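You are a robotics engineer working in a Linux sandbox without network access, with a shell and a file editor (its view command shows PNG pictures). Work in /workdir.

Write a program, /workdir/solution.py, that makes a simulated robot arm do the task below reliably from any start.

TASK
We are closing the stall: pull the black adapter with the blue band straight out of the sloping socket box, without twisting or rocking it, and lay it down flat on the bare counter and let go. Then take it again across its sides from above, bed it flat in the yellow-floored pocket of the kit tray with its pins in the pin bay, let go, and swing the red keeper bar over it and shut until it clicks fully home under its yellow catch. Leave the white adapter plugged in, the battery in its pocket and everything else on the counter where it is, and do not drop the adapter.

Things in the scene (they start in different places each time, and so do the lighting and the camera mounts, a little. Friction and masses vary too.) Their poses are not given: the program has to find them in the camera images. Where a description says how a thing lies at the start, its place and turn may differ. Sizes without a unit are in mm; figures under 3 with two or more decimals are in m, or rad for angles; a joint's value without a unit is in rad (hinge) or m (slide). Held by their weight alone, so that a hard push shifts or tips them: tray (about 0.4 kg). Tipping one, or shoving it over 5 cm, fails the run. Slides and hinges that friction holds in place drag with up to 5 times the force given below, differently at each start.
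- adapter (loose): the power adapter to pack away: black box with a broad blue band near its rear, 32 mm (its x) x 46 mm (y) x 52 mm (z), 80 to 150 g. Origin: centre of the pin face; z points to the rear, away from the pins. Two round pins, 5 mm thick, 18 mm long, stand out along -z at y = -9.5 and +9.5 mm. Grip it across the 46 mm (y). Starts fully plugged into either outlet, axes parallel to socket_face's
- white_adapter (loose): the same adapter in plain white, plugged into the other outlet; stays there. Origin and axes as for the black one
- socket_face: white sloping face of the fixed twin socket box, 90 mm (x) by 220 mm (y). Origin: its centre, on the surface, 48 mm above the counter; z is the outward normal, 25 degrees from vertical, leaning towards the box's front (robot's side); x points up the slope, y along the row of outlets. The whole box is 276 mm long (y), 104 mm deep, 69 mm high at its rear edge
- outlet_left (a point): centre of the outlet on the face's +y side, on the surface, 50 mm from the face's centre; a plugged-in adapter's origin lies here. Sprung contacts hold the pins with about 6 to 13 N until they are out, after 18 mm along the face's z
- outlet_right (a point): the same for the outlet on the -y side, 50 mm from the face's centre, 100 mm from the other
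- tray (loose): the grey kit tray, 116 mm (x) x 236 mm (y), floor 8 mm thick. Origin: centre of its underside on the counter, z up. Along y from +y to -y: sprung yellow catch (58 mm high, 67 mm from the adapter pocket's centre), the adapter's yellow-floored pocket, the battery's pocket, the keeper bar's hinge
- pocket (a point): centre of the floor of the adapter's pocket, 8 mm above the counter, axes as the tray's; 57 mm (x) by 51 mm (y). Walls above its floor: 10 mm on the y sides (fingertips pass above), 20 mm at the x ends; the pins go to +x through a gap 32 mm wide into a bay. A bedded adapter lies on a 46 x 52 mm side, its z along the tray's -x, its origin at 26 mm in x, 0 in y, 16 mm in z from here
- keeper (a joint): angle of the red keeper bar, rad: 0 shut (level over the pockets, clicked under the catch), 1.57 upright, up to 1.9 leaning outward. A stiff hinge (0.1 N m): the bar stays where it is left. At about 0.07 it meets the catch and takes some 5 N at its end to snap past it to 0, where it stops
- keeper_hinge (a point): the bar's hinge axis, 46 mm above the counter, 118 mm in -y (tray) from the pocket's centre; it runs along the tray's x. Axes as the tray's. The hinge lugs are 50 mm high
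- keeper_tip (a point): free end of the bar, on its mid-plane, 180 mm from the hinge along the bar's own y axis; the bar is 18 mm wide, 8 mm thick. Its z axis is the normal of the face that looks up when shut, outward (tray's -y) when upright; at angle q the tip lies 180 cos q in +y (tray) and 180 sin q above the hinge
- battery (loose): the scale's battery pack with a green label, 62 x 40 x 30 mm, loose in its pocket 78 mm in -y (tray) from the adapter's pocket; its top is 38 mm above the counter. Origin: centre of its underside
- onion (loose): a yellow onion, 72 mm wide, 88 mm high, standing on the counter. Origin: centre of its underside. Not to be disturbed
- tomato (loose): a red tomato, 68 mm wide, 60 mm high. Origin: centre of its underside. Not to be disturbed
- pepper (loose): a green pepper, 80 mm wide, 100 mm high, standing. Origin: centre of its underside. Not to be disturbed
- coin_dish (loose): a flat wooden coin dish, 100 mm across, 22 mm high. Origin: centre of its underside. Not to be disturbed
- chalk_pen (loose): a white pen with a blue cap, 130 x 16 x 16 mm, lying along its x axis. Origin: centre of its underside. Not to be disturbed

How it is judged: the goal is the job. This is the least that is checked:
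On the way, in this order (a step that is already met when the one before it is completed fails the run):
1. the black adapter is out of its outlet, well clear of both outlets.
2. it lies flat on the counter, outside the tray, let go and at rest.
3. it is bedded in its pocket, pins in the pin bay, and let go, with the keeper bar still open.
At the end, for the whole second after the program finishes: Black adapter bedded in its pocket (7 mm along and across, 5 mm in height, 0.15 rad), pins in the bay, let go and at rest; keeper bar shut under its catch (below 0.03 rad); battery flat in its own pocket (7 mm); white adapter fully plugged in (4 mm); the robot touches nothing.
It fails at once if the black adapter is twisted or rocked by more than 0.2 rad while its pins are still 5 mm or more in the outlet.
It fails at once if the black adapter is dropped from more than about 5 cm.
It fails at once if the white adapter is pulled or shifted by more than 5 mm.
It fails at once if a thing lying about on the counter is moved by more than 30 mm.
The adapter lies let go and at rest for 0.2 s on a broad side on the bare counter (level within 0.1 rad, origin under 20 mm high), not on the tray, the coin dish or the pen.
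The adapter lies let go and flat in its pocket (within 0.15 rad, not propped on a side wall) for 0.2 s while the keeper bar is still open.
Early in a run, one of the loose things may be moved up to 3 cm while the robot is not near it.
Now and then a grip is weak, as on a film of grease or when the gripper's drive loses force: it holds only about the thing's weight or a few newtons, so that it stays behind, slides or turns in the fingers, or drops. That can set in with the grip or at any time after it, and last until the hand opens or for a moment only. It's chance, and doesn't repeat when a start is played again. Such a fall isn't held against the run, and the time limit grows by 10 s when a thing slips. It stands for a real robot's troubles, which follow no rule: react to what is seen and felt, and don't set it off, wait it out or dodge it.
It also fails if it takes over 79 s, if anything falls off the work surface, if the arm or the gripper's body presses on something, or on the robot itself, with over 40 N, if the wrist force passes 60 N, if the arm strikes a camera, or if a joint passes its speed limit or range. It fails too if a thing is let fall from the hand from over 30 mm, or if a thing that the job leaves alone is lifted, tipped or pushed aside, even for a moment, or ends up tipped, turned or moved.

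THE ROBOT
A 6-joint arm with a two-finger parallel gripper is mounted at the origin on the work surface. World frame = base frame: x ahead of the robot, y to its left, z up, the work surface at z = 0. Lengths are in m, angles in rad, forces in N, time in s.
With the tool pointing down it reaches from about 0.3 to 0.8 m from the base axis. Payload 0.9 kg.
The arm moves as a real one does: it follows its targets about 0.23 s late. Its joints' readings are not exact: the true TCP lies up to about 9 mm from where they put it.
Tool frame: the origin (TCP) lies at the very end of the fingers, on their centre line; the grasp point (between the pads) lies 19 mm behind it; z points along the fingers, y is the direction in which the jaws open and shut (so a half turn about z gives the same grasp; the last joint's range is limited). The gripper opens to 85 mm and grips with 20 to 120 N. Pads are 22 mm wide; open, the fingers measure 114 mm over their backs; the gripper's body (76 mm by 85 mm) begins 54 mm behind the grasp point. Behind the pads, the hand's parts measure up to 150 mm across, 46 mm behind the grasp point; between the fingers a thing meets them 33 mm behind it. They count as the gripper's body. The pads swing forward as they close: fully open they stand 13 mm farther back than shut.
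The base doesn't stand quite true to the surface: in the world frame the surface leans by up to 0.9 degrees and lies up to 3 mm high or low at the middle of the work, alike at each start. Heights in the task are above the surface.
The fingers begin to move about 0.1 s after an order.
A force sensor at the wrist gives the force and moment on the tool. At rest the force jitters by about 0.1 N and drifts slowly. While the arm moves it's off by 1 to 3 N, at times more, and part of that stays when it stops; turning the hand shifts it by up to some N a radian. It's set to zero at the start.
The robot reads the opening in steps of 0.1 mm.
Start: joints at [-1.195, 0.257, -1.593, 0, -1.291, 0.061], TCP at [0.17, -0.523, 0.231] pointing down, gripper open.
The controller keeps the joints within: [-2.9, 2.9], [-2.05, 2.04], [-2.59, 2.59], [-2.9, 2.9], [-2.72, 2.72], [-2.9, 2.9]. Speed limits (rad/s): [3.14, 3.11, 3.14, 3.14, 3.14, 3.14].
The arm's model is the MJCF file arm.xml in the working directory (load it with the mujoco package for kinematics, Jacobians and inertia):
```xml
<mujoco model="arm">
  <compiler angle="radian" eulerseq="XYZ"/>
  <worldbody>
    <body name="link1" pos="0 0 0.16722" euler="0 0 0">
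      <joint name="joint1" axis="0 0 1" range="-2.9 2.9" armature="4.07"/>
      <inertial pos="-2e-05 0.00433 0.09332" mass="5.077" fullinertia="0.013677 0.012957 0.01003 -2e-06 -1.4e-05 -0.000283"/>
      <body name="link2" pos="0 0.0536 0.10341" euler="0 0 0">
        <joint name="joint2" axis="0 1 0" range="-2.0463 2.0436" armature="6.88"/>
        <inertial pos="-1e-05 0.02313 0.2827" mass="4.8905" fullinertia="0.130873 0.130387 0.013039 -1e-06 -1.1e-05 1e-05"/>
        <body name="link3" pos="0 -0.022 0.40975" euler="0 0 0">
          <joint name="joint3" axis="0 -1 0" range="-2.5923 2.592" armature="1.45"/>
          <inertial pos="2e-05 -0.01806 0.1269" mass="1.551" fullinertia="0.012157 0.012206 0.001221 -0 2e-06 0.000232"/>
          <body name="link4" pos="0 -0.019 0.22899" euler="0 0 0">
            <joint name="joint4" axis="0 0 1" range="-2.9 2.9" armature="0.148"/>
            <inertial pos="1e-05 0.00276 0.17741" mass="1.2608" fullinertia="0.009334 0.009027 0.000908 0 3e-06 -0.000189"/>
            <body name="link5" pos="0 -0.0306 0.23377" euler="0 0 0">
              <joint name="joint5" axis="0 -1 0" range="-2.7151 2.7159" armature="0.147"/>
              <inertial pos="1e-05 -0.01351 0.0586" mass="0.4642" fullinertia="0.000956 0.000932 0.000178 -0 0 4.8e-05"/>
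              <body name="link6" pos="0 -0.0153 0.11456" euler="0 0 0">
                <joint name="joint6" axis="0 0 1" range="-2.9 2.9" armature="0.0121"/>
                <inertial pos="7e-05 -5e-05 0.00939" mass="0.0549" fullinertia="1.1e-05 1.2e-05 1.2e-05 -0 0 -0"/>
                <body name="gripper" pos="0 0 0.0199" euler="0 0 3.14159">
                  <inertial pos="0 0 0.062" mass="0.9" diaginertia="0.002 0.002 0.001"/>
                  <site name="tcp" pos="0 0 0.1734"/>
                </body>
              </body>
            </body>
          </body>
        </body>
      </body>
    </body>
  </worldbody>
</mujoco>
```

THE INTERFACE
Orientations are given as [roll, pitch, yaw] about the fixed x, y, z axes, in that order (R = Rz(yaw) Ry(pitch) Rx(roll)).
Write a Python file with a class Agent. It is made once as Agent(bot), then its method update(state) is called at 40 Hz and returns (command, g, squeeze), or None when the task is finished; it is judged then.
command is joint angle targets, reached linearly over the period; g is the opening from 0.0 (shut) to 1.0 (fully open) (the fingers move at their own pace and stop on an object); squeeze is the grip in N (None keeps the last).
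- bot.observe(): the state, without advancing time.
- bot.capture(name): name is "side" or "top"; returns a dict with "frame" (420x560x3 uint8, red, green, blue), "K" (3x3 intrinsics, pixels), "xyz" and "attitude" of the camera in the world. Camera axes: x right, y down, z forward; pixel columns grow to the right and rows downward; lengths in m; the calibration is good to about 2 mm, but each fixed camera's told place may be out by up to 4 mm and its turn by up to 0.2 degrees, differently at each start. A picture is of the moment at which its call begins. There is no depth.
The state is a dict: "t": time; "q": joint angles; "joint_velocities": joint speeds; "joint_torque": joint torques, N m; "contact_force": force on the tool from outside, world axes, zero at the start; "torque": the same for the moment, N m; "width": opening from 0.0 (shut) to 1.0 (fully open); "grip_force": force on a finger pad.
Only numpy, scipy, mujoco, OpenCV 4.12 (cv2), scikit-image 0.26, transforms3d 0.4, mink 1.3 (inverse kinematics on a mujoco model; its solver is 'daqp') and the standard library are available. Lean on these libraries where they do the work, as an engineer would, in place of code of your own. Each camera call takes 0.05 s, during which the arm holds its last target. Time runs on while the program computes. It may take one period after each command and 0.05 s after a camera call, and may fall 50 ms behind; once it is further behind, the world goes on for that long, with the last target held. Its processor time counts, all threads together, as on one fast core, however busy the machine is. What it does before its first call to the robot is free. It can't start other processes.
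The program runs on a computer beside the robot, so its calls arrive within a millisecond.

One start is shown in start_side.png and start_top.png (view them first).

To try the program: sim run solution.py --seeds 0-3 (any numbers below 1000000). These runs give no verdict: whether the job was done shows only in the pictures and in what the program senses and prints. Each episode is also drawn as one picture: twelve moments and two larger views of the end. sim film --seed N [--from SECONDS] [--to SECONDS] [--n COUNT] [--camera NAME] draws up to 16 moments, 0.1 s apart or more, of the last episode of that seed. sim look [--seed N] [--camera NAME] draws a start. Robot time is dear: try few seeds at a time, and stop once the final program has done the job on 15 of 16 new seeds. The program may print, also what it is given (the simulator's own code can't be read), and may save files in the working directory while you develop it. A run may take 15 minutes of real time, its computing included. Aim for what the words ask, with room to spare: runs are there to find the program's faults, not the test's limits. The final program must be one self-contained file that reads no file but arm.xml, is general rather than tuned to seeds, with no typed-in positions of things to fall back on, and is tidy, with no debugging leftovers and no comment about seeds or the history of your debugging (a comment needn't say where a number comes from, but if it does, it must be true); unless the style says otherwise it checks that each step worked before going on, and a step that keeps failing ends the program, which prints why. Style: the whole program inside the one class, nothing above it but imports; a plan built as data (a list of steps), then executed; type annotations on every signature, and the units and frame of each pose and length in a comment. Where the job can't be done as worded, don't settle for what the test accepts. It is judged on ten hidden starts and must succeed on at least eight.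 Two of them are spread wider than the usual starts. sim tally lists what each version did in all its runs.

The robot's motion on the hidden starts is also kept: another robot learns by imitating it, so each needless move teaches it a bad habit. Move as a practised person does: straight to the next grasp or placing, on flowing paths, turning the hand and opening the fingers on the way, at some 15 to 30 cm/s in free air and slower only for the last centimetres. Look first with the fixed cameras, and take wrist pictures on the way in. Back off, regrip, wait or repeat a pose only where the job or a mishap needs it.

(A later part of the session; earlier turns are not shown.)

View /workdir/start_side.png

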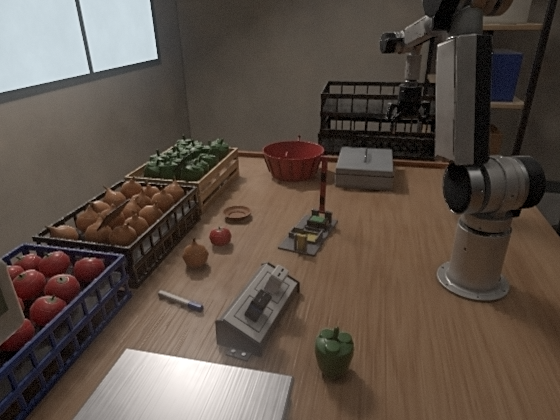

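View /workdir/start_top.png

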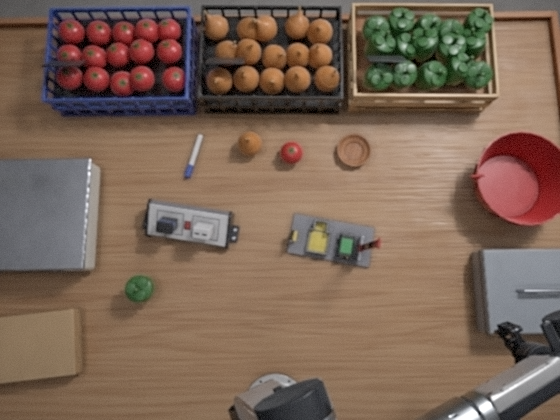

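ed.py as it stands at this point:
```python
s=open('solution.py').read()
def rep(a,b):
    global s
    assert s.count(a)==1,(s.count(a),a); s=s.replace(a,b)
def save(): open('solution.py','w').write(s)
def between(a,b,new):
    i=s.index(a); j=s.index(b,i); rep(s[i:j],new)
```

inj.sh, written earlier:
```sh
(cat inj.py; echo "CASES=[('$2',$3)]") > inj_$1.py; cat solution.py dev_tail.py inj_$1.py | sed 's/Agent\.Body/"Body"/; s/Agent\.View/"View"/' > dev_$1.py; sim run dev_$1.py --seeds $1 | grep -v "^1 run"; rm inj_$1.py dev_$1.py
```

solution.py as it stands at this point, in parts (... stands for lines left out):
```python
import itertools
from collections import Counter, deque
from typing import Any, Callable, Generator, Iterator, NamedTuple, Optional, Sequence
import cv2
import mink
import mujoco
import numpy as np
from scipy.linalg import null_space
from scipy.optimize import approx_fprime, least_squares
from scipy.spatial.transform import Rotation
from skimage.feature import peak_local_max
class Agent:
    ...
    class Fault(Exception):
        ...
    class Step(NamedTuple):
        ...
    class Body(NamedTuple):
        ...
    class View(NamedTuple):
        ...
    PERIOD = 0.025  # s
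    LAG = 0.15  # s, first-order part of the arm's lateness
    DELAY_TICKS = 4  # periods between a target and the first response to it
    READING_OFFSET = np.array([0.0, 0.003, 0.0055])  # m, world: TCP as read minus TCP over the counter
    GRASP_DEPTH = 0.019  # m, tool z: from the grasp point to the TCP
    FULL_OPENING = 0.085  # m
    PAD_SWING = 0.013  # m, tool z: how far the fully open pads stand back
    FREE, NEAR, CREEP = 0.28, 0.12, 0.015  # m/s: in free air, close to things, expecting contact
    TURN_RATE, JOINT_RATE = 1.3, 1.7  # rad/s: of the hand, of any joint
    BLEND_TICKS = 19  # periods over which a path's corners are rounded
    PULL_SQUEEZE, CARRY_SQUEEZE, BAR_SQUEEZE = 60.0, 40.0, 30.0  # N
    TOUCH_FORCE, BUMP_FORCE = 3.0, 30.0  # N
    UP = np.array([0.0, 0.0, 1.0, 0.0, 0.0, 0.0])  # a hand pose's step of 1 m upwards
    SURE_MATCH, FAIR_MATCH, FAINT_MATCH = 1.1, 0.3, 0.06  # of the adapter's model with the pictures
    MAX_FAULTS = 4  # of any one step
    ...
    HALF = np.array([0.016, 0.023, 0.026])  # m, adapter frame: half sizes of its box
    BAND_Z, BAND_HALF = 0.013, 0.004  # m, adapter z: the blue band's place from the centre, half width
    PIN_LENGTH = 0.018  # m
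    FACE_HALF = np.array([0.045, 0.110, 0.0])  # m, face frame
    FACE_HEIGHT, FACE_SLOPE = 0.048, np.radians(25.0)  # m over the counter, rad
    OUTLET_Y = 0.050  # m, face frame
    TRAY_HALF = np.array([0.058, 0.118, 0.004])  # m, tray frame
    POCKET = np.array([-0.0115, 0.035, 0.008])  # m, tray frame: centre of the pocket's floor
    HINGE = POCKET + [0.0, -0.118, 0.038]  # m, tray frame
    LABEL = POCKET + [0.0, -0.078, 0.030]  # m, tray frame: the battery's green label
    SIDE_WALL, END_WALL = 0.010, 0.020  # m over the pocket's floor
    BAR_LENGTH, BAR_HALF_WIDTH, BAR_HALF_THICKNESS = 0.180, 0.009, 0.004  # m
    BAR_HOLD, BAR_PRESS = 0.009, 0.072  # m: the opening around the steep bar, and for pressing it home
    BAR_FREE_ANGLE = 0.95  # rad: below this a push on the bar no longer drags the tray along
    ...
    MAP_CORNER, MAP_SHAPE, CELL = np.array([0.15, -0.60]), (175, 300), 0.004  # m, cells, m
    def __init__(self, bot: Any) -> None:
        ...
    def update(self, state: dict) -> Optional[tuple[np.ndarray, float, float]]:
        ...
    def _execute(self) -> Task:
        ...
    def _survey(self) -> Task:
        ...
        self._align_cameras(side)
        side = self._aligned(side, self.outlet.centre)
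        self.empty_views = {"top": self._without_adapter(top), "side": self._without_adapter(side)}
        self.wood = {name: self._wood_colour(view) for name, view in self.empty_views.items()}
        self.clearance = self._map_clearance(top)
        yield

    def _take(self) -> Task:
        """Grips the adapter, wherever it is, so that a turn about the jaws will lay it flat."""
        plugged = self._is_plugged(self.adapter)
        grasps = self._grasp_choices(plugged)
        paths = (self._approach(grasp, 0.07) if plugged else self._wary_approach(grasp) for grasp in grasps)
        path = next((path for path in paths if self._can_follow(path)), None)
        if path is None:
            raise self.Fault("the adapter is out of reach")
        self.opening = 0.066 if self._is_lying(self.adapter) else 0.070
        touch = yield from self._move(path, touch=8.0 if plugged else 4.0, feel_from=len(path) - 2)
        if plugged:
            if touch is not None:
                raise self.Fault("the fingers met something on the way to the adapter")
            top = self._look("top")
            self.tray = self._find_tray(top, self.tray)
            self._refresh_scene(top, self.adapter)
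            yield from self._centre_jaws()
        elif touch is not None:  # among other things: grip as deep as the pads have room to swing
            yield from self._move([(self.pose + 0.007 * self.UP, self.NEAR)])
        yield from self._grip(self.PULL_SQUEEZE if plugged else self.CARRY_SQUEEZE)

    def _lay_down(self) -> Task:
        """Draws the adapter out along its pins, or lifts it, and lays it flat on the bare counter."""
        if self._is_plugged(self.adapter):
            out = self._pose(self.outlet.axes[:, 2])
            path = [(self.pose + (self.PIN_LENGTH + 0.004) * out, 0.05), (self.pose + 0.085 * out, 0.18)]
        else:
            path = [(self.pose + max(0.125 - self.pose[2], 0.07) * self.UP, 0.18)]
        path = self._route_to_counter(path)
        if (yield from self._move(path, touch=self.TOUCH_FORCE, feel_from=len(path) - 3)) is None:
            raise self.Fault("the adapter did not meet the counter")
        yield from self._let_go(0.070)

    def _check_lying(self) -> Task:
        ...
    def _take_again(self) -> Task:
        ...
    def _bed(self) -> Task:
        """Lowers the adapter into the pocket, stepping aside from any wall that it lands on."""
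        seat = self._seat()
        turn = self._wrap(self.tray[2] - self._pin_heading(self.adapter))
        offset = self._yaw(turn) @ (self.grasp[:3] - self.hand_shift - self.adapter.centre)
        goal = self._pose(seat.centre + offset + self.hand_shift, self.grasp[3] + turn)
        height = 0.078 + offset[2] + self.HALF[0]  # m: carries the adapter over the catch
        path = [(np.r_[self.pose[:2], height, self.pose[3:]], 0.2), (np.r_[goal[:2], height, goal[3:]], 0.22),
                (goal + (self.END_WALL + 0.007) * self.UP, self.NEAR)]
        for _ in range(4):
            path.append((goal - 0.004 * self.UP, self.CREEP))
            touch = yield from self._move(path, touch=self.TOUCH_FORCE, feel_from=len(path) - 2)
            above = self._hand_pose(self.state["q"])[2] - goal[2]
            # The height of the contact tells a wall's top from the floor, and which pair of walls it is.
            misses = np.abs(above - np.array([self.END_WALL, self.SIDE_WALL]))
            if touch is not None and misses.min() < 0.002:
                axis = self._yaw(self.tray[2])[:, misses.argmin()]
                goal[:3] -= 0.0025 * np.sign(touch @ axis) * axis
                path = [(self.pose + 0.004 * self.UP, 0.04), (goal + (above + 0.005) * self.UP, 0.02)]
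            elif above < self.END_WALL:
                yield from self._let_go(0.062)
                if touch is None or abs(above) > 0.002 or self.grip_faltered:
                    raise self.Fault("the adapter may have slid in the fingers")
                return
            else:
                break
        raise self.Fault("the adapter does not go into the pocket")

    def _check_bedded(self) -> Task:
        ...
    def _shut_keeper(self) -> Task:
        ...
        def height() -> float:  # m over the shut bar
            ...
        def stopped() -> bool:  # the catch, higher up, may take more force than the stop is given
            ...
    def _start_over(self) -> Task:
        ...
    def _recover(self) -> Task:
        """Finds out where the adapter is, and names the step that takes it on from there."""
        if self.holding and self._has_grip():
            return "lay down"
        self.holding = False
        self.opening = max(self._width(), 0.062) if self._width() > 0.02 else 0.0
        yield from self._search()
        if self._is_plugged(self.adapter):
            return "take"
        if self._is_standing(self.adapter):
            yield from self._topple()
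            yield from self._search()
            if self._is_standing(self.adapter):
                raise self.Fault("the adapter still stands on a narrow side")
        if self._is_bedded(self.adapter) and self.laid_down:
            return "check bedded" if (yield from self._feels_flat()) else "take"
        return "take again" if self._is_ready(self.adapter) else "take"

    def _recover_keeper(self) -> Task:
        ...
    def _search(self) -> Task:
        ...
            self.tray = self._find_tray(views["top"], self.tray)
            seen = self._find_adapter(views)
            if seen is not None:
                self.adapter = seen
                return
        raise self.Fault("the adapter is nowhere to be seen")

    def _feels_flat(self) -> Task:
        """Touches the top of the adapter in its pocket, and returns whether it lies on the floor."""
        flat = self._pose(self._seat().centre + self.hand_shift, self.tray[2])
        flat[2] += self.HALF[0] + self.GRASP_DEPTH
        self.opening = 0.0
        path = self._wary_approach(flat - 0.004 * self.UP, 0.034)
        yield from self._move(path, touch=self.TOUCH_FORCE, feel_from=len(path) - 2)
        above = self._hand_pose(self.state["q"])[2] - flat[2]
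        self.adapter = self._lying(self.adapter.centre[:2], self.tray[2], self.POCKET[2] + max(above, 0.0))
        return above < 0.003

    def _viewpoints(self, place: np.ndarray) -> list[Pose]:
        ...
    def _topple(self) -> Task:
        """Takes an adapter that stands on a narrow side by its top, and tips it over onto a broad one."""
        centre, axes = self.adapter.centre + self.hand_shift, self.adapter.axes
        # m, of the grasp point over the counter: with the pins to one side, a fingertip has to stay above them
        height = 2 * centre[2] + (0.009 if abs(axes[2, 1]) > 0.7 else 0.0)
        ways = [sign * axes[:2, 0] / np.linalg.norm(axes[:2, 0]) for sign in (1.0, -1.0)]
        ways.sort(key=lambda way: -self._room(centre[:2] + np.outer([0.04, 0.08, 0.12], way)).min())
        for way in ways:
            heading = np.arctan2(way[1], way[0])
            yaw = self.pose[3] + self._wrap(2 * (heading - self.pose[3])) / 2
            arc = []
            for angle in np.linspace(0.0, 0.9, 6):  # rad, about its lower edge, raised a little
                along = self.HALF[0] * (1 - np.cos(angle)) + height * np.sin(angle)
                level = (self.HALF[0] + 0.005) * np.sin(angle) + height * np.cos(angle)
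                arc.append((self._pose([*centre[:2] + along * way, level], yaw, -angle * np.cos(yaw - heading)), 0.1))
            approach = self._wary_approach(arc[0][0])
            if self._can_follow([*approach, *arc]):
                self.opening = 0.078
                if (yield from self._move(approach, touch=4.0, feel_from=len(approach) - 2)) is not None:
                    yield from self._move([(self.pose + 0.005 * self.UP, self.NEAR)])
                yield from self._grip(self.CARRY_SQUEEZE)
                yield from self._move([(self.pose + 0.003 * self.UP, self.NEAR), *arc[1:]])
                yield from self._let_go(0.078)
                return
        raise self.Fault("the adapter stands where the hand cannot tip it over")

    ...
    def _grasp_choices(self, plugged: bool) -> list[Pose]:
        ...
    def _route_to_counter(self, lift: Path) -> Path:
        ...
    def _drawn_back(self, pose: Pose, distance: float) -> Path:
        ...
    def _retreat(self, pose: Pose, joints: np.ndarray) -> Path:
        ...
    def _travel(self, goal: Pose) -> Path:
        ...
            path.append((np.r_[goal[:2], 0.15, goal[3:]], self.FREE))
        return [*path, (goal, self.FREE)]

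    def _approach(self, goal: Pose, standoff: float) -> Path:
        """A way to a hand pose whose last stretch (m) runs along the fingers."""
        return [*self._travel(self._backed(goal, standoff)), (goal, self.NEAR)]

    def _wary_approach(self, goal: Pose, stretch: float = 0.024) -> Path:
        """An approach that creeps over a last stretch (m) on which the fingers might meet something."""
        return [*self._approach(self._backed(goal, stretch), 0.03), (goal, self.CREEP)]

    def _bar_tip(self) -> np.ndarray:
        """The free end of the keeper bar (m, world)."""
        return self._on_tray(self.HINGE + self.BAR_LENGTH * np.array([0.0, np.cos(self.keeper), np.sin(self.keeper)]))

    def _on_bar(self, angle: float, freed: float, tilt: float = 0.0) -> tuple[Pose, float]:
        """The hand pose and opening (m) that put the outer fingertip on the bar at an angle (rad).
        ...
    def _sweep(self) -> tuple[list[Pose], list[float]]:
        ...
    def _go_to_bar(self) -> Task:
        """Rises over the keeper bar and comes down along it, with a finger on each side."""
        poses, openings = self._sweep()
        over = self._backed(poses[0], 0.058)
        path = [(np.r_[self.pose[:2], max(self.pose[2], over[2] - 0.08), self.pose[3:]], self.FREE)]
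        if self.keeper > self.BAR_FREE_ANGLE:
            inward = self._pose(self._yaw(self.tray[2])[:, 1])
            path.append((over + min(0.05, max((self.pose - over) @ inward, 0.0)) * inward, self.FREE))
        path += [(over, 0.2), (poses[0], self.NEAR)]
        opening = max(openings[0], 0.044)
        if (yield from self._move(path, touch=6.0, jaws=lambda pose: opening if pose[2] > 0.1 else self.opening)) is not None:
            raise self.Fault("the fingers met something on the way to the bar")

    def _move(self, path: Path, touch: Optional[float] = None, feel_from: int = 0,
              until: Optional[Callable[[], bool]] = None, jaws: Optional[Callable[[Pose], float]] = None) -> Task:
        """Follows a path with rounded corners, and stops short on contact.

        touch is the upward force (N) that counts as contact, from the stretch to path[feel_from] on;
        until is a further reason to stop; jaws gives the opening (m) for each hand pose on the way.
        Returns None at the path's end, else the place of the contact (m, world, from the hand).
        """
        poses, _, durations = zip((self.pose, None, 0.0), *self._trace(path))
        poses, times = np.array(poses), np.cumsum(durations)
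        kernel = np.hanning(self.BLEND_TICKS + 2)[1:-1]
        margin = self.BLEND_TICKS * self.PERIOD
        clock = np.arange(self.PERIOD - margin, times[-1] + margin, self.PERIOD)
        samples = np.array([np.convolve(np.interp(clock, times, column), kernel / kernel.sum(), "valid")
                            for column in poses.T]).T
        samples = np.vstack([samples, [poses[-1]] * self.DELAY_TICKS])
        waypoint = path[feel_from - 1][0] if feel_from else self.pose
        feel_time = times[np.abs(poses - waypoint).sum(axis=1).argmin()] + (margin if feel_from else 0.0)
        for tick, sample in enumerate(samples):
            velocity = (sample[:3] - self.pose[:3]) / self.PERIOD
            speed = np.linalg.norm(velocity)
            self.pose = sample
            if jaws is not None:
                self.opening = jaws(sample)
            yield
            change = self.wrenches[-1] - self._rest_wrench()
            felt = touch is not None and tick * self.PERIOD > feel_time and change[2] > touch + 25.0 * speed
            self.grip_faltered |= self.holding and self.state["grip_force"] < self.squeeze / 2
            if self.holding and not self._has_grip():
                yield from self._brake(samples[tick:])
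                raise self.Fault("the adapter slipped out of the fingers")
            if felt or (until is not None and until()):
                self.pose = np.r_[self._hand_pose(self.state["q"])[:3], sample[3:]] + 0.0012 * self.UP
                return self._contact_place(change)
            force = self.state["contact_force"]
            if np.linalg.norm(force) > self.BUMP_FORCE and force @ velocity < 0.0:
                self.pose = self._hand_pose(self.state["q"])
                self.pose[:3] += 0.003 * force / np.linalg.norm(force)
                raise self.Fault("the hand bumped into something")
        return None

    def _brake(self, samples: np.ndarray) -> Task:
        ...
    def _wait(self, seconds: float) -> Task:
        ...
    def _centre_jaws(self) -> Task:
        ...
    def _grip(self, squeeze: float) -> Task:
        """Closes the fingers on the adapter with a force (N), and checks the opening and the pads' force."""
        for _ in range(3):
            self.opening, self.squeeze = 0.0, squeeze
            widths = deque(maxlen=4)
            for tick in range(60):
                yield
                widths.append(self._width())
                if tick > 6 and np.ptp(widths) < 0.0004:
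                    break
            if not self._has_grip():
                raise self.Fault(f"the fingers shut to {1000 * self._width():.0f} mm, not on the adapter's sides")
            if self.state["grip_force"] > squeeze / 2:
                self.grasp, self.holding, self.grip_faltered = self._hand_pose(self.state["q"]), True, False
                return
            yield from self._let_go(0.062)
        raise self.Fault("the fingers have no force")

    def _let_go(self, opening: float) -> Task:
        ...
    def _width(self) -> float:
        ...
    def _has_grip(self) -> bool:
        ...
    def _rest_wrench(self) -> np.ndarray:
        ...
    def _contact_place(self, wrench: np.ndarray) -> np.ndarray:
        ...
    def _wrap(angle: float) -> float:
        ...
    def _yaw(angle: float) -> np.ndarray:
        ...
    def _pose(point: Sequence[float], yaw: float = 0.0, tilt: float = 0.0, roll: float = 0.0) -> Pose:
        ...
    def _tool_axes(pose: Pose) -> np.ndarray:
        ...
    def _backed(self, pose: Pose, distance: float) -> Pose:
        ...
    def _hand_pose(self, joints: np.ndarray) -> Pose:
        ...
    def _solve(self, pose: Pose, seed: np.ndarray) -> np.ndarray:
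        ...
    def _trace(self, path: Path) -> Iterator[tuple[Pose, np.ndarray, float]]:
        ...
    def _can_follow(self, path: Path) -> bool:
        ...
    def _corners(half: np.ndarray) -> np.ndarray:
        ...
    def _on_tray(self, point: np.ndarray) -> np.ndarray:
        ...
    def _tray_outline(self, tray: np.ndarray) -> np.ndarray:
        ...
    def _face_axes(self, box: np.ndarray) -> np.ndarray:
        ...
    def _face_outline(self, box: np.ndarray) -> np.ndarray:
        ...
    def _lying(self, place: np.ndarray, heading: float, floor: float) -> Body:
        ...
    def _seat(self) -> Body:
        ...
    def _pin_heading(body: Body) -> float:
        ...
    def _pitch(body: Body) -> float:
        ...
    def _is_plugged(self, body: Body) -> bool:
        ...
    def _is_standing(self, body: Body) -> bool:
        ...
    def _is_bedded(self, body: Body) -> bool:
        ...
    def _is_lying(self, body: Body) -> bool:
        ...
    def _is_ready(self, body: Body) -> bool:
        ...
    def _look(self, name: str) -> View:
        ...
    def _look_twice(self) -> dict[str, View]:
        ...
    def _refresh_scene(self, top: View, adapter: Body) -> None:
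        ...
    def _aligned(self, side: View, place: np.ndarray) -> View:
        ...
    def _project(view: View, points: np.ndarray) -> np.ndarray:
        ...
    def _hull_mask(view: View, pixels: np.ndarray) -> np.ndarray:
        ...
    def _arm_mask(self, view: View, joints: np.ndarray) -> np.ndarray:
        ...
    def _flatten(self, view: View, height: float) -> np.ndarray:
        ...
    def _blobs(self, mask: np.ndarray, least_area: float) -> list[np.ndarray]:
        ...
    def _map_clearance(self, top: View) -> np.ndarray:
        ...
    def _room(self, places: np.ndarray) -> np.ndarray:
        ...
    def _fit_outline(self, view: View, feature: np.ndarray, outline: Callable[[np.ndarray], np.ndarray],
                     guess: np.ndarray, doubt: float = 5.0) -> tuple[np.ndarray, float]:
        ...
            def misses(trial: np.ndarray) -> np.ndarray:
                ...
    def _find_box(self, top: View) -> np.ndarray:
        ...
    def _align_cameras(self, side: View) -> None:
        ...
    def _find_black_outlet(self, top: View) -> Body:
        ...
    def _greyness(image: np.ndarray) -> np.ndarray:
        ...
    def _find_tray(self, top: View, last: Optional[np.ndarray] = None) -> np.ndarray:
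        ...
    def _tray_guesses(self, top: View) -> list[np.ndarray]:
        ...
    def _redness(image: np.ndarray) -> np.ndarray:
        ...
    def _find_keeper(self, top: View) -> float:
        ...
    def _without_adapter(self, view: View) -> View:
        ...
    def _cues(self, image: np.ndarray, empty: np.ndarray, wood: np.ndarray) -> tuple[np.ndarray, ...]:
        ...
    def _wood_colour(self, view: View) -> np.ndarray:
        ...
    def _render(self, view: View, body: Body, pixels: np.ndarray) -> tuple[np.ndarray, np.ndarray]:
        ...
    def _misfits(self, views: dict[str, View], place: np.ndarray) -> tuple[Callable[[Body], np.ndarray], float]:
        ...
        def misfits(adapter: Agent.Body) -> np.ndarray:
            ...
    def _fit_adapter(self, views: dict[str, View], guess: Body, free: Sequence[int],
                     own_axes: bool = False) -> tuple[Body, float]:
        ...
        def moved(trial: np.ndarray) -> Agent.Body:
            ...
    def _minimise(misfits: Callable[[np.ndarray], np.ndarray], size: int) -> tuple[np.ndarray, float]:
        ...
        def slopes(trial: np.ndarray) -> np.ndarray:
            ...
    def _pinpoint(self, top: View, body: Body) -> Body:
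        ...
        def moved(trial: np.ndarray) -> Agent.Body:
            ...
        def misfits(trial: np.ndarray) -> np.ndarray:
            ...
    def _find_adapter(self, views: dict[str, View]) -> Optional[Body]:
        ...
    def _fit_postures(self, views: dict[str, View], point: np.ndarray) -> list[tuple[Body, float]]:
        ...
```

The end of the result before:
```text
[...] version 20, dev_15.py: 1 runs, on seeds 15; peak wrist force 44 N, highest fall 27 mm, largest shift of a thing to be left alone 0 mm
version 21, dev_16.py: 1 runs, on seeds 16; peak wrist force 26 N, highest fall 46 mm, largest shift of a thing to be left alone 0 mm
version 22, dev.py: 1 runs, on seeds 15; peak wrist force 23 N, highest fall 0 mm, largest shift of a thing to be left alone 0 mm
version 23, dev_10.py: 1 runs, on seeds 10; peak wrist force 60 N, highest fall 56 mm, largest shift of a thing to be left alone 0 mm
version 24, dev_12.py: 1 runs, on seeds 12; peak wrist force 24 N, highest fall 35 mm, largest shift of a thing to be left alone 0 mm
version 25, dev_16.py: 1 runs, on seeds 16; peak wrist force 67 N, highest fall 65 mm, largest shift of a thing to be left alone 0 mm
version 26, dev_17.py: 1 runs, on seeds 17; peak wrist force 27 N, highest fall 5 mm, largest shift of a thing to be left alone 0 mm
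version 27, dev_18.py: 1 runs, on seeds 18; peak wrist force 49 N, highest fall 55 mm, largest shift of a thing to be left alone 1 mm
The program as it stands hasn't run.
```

```bash
cd /workdir && ls -t logs | head -12; cat inj.py; sim run --help | head -20
```

```bash
cd /workdir && sim film --seed 10 --from 9 --to 13.5 --n 12 --camera side
```

```text
r581_227.pkl
r499_150.pkl
r516_301.pkl
r513_203.pkl
r542_298.pkl
r452_171.pkl
r545_244.pkl
r539_222.pkl
r534_138.pkl
r596_171.pkl
r502_234.pkl
r469_296.pkl
    def fault(s,r):
        key=int(s.box[0]*1000)%len(CASES) if s.box[0] else None
        if key is None: return r
        tag,t=CASES[key]
        if not hasattr(s,'ti') and s.tag==tag and s.state['t']-s.t0>t: s.ti=s.state['t']; print('INJECT',tag,t,s.pose)
        if hasattr(s,'ti') and s.state['t']-s.ti<(.45 if t>0 else 1.): return r[0],.62,r[2]
        return r
usage: sim run [-h] [--seeds SEEDS] [--film] program

positional arguments:
  program

options:
  -h, --help     show this help message and exit
  --seeds SEEDS
  --film
```

```text
picture: /workdir/pics/part_1_10.png
```

View /workdir/pics/part_1_10.png

```bash
cd /workdir && for f in $(ls -t logs | head -5); do python - <<E
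import pickle
L,P=pickle.load(open('logs/$f','rb'))[:2]; print('$f',L[-1]['t'])
E
done
```

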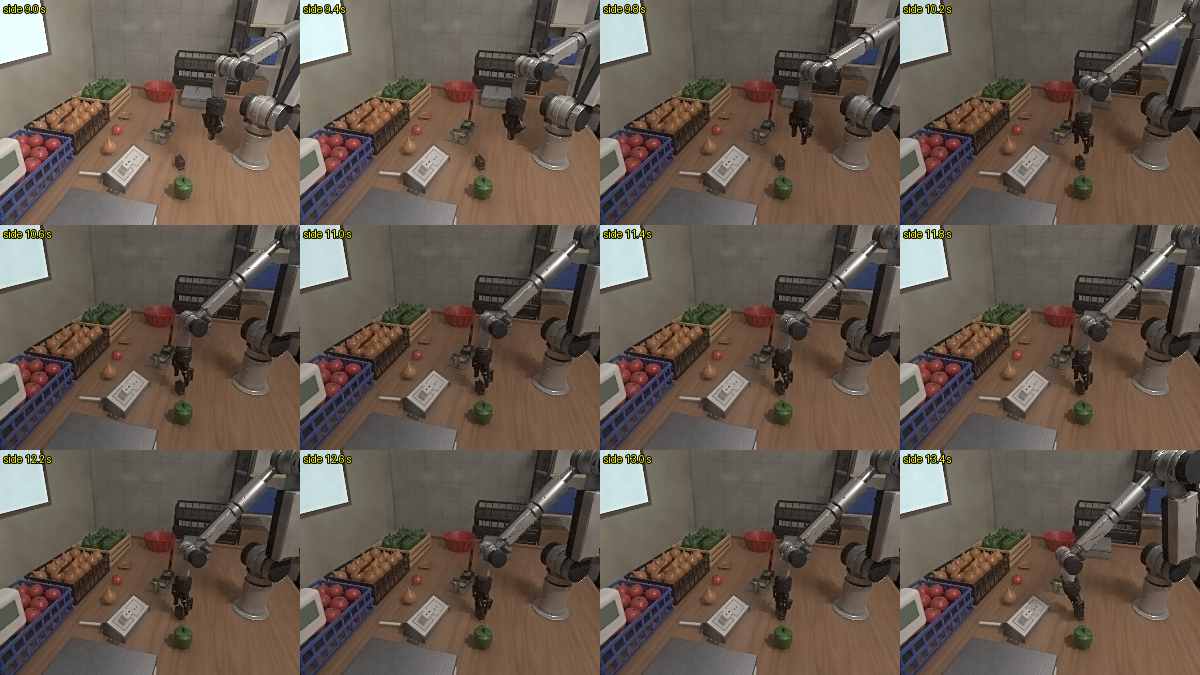

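```text
r581_227.pkl 61.1
r499_150.pkl 42.3917
r516_301.pkl 39.2
r513_203.pkl 23.05
r542_298.pkl 30.4833
```

```bash
cd /workdir && cp solution.py v27.py && python - <<'E'
from ed import *
between('    def _take(self)','    def _lay_down(self)','''    def _take(self) -> Task:
        """Grips the adapter, wherever it is, so that a turn about the jaws will lay it flat."""
        plugged = self._is_plugged(self.adapter)
        grasps = self._grasp_choices(plugged)
        paths = (self._approach(grasp, 0.07) if plugged else self._wary_approach(grasp) for grasp in grasps)
        path = next((path for path in paths if self._can_follow(path)), None)
        if path is None:
            raise self.Fault("the adapter is out of reach")
        self.opening = 0.066 if self._is_lying(self.adapter) else 0.070
        if plugged:
            if (yield from self._move(path, touch=8.0, feel_from=len(path) - 2)) is not None:
                raise self.Fault("the fingers met something on the way to the adapter")
            top = self._look("top")
            self.tray = self._find_tray(top, self.tray)
            self._refresh_scene(top, self.adapter)
            yield from self._centre_jaws()
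        else:
            yield from self._reach_in(path)
        yield from self._grip(self.PULL_SQUEEZE if plugged else self.CARRY_SQUEEZE)

''')
rep('''    def _feels_flat(self) -> Task:''','''    def _reach_in(self, path: Path) -> Task:
        """Follows a path down to a stray adapter, leaning the hand away from whatever is in the way."""
        grasp = path[-1][0]
        left = self._yaw(grasp[3])[:, 1]
        for lean in (0.2, 0.4, 0.0):  # rad, for the next try
            touch = yield from self._move(path, touch=4.0, feel_from=len(path) - 2)
            if touch is None:
                return
            above = self.pose[2] - grasp[2]
            if above < 0.016:  # deep enough, once the pads have room to swing
                yield from self._move([(self.pose + 0.006 * self.UP, self.NEAR)])
                return
            side = np.sign(touch @ left)
            goal = grasp + self._pose(-0.003 * side * left, roll=side * lean) + 0.02 * lean * self.UP
            path = [(self.pose + 0.012 * self.UP, 0.05), (self._backed(goal, above + 0.01), 0.05), (goal, self.CREEP)]
            self.opening = 0.060
        raise self.Fault("there is no room for the fingers beside the adapter")

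    def _feels_flat(self) -> Task:''')
rep('''        path = self._wary_approach(flat - 0.004 * self.UP, 0.034)
''','''        path = self._wary_approach(flat - 0.004 * self.UP)
''')
between('    def _wary_approach(','    def _bar_tip(','''    def _wary_approach(self, goal: Pose) -> Path:
        """An approach that creeps over the last stretch, on which the fingers might meet something."""
        stretch = max(0.085 - goal[2], 0.024) if self._is_cramped(goal[:2], goal[3]) else 0.024  # m
        return [*self._approach(self._backed(goal, stretch), 0.03), (goal, self.CREEP)]

    def _is_cramped(self, place: np.ndarray, yaw: float) -> bool:
        """Whether the open hand comes near a thing at a place (m, world x and y) and heading (rad)."""
        across = np.outer([-0.065, -0.04, 0.04, 0.065], self._yaw(yaw)[:2, 1])
        return bool(self._room(place + across).min() < 0.015)

''')
rep('''        return "take again" if self._is_ready(self.adapter) else "take"
''','''        cramped = self._is_cramped(self.adapter.centre[:2], self._pin_heading(self.adapter))
        return "take again" if self._is_ready(self.adapter) and not cramped else "take"
''')
between('''            arc = []
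''','''        raise self.Fault("the adapter stands where''','''            arc = []
            for angle in np.linspace(0.0, 0.9, 4):  # rad, about its lower edge
                along = self.HALF[0] * (1 - np.cos(angle)) + height * np.sin(angle)
                level = self.HALF[0] * np.sin(angle) + height * np.cos(angle)
                arc.append(self._pose([*centre[:2] + along * way, level], yaw, -angle * np.cos(yaw - heading)))
            approach = self._wary_approach(arc[0])
            tip_over = [*((pose + 0.018 * self.UP, 0.06) for pose in arc), (arc[-1] - 0.012 * self.UP, self.CREEP)]
            if self._can_follow([*approach, *tip_over]):
                self.opening = 0.078
                yield from self._reach_in(approach)
                yield from self._grip(self.CARRY_SQUEEZE)
                self.holding = False  # a grip to be given up, not carried on with, if anything goes wrong
                yield from self._move(tip_over, touch=self.TOUCH_FORCE, feel_from=len(tip_over) - 1)
                yield from self._let_go(0.078)
                return
''')
rep('''            felt = touch is not None and tick * self.PERIOD > feel_time and change[2] > touch + 25.0 * speed
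''','''            feeling = touch is not None and tick * self.PERIOD > feel_time and velocity[2] < 1e-6
            felt = feeling and change[2] > touch + 25.0 * speed
''')
rep('''        touch is the upward force (N) that counts as contact, from the stretch to path[feel_from] on;
''','''        touch is the upward force (N) that counts as contact on the way down, from the stretch to path[feel_from] on;
''')
rep('''path = [(self.pose + 0.004 * self.UP, 0.04), (goal + (above + 0.005) * self.UP, 0.02)]''','''path = [(self.pose + 0.006 * self.UP, 0.04), (goal + (above + 0.006) * self.UP, 0.015)]''')
rep('''        for _ in range(4):
            path.append((goal - 0.004''','''        for _ in range(3):
            path.append((goal - 0.004''')
rep('''        if (yield from self._move(path, touch=6.0, jaws=lambda pose: opening if pose[2] > 0.1 else self.opening)) is not None:
''','''        touch = yield from self._move(path, touch=6.0, jaws=lambda pose: opening if pose[2] > 0.1 else self.opening)
        if touch is not None:
''')
save()
E
(sh inj.sh 10 lay_down 1.2 > o10.txt 2>&1 &  sh inj.sh 16 bed 0.8 > o16.txt 2>&1 & sh inj.sh 18 lay_down 1.05 > o18.txt 2>&1 & sh inj.sh 12 bed 1.6 > o12.txt 2>&1 & wait); tail -n 30 o10.txt o16.txt o18.txt o12.txt
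```

```text
==> o10.txt <==
seed 10: ran (44.03 s, 0.36 s of it while the program computed)
  peaks (forces smoothed over 0.04 s; joint_speed as a share of its limit): {'wrist_N': 29.72, 'joint_speed': 0.48}
  printed:
    [0.0 survey] [0.2 take] centred 6.8 [5.2 lay down] INJECT lay_down 1.2 [ 0.478  0.183  0.148 -0.214 -0.497  0.   ]
    7.2 s, lay down: the adapter slipped out of the fingers
    [7.2 recover] found (array([0.336, 0.157, 0.026]), 'up', array([ 0.,  0., -1.]), 'head', 0.64) 0.18
    touch z 42.7 at [ -98. -122.] [-0.5  0.1  5.5] pin [-8.9 -6.8] 0.003 found (array([0.363, 0.181, 0.016]), 'up', array([1., 0., 0.]), 'head', 0.65) 0.16
    [18.1 take] [22.1 lay down] touch z 25.0 at [ 1. 16.] [-2.8 -0.8 17.8] [26.0 check lying] fit [-1.7 -0.9  0. ] 0.007 1.33 tray [ 471.1 -134.  -217.3]
    pin [-1.8  0.9] 0.02 [27.2 take again] [28.9 bed] touch z 47.9 at [ -2. -17.] [-1.4  0.8  9.9] touch z 38.0 at [-11. -19.] [-1.   0.8 13. ] [33.9 check bedded] fit [-1.3  1.2  0. ] -0.015 0.65 tray [ 471.1 -134.  -217.3]
    [36.3 shut keeper] touch z 60.5 at [-55.  33.] [-1.2 -2.9  3.3] 41.0 s: the adapter is bedded and the keeper bar is shut.
    END tray moved [ 3.   7.5 11. ] 0.94 bar 0.22 keeperF 14.1
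    logs/r545_244.pkl
seed 10 drawn, picture: /workdir/pics/film_58_10.png

==> o16.txt <==
seed 16: ran (63.84 s, 0.82 s of it while the program computed)
  peaks (forces smoothed over 0.04 s; joint_speed as a share of its limit): {'wrist_N': 23.6, 'joint_speed': 0.51}
  printed:
    [0.0 survey] [0.2 take] centred 3.7 [5.4 lay down] touch z 27.7 at [47. 12.] [-2.8  0.1 13.9] [8.9 check lying] fit [-0.3 -4.7  0. ] -0.019 1.35 tray [ 567.7 -224.5   94.2]
    pin [-0.7 -5.3] -0.029 [10.1 take again] [11.8 bed] INJECT bed 0.8 [ 0.536 -0.04   0.108  0.084  0.     0.   ]
    13.6 s, bed: the adapter slipped out of the fingers
    [13.6 recover] pin [ -7.1 -64.7] -0.029 found (array([ 0.53 , -0.065,  0.016]), 'up', array([1., 0., 0.]), 'head', 0.07) 0.17
    [16.0 take] touch z 32.3 at [ 10. -42.] [-1.5 -0.4  7. ] [22.4 lay down] touch z 40.6 at [-5. -7.] [-1.9  1.6 14.5] [25.0 check lying] fit [-2.4 -1.7  0. ] 0.021 1.44 tray [ 567.7 -224.3   94.6]
    pin [-2.2 -3.3] -0.034 [26.4 take again] [28.2 bed] touch z 38.0 at [-16. -10.] [-0.5  0.7 10.1] [31.9 check bedded] fit [1.1 5.5 0. ] 0.182 0.45 tray [ 567.7 -224.3   94.6]
    34.2 s, check bedded: the adapter is not bedded in its pocket
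    [34.2 recover] found (array([ 0.553, -0.189,  0.024]), 'up', array([ 1., -0.,  0.]), 'head', 0.13) 0.28
    touch z 59.5 at [-13.   0.] [-1.5  0.8 10.7] [40.7 check bedded] fit [0.7 5.6 0. ] 0.18 0.47 tray [ 567.7 -224.4   94.1]
    42.8 s, check bedded: the adapter is not bedded in its pocket
    [42.8 recover] found (array([ 0.553, -0.189,  0.024]), 'up', array([1., 0., 0.]), 'head', 0.13) 0.3
    touch z 59.5 at [-11.   5.] [-1.5  0.4 10.9] [49.3 check bedded] fit [0.9 5.9 0. ] 0.188 0.45 tray [ 567.6 -224.4   96.1]
    51.5 s, check bedded: the adapter is not bedded in its pocket
    [51.5 recover] found (array([ 0.552, -0.189,  0.024]), 'up', array([ 1., -0.,  0.]), 'head', 0.12) 0.28
    touch z 59.5 at [-4.  5.] [-2.   0.4 10.6] [58.0 check bedded] fit [0.8 6.  0. ] 0.176 0.45 tray [ 567.6 -224.4   94.8]
    60.2 s, check bedded: the adapter is not bedded in its pocket
    Giving up: 'check bedded' keeps failing.
    END tray moved [0.  0.4 0.4] 0.93 bar 1.54 keeperF 0
    logs/r542_298.pkl
seed 16 drawn, picture: /workdir/pics/film_56_16.png

==> o18.txt <==
seed 18: ran (43.19 s, 0.27 s of it while the program computed)
  peaks (forces smoothed over 0.04 s; joint_speed as a share of its limit): {'wrist_N': 24.3, 'joint_speed': 0.5}
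  printed:
    [0.0 survey] [0.2 take] centred 0.0 [5.5 lay down] INJECT lay_down 1.05 [ 0.548  0.267  0.151 -0.23  -0.561  0.   ]
    7.5 s, lay down: the adapter slipped out of the fingers
    [7.5 recover] pin [272.3 761.3] 1.722 found (array([0.332, 0.266, 0.016]), 'up', array([1., 0., 0.]), 'head', 0.47) 0.14
    [9.2 take] touch z 39.6 at [-20.  74.] [ 0.2 -1.6  6.4] [14.9 lay down] touch z 47.6 at [ -4. -20.] [-2.3  2.7 16.1] [17.8 check lying] fit [-3.3  3.5  0. ] -0.025 0.75 tray [ 511.7 -244.8  140.8]
    pin [-3.3  3.5] -0.012 found (array([ 0.447, -0.047,  0.016]), 'up', array([1., 0., 0.]), 'head', 0.13) 0.16
    [19.1 take again] [21.5 bed] touch z 60.9 at [-31. -31.] [-0.2  0.4  3.9] 23.7 s, bed: the adapter does not go into the pocket
    [23.7 recover] [23.7 lay down] touch z 36.9 at [ 40. -16.] [-2.1  0.2  6.9] [26.4 check lying] fit [-0.6  4.6  0. ] -0.008 1.29 tray [ 510.  -244.8  144.9]
    pin [-0.8  4.8] 0.012 [27.7 take again] [29.6 bed] touch z 37.9 at [  6. -11.] [-0.8  1.1  9.9] [33.1 check bedded] fit [-0.2 -1.4  0. ] 0.009 0.6 tray [ 510.  -244.8  144.9]
    [35.5 shut keeper] touch z 60.9 at [ 11. -37.] [-0.3 -2.3  2.5] 40.1 s: the adapter is bedded and the keeper bar is shut.
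    END tray moved [-0.   8.1 -4.5] 0.99 bar 0.12 keeperF 17.9
    logs/r581_227.pkl
seed 18 drawn, picture: /workdir/pics/film_57_18.png

==> o12.txt <==
seed 12: ran (29.98 s, 0.33 s of it while the program computed)
  peaks (forces smoothed over 0.04 s; joint_speed as a share of its limit): {'wrist_N': 28.73, 'joint_speed': 0.48}
  printed:
    [0.0 survey] [0.2 take] centred 0.0 [5.3 lay down] touch z 26.9 at [42. -8.] [-2.5  0.7 13.5] [9.1 check lying] fit [0.9 1.6 0. ] 0.016 1.32 tray [ 434.4 -303.4  -21.4]
    pin [1.  0.9] -0.016 [10.2 take again] [11.9 bed] INJECT bed 1.6 [ 0.424 -0.267  0.098 -0.021  0.     0.   ]
    14.4 s, bed: the adapter slipped out of the fingers
    [14.4 recover] found (array([ 0.423, -0.262,  0.024]), 'up', array([1., 0., 0.]), 'head', -0.02) 0.34
    touch z 59.7 at [ 5. -3.] [-1.5  0.6  9.4] [19.9 check bedded] fit [-1.8  4.8  0. ] -0.001 0.62 tray [ 435.2 -302.2  -29. ]
    [22.2 shut keeper] touch z 61.0 at [-24. -11.] [-2.2 -0.2  4.5] 27.0 s: the adapter is bedded and the keeper bar is shut.
    END tray moved [-0.3  0.3  4.1] 0.97 bar 0.08 keeperF 12.1
    logs/r516_301.pkl
seed 12 drawn, picture: /workdir/pics/film_59_12.png
```

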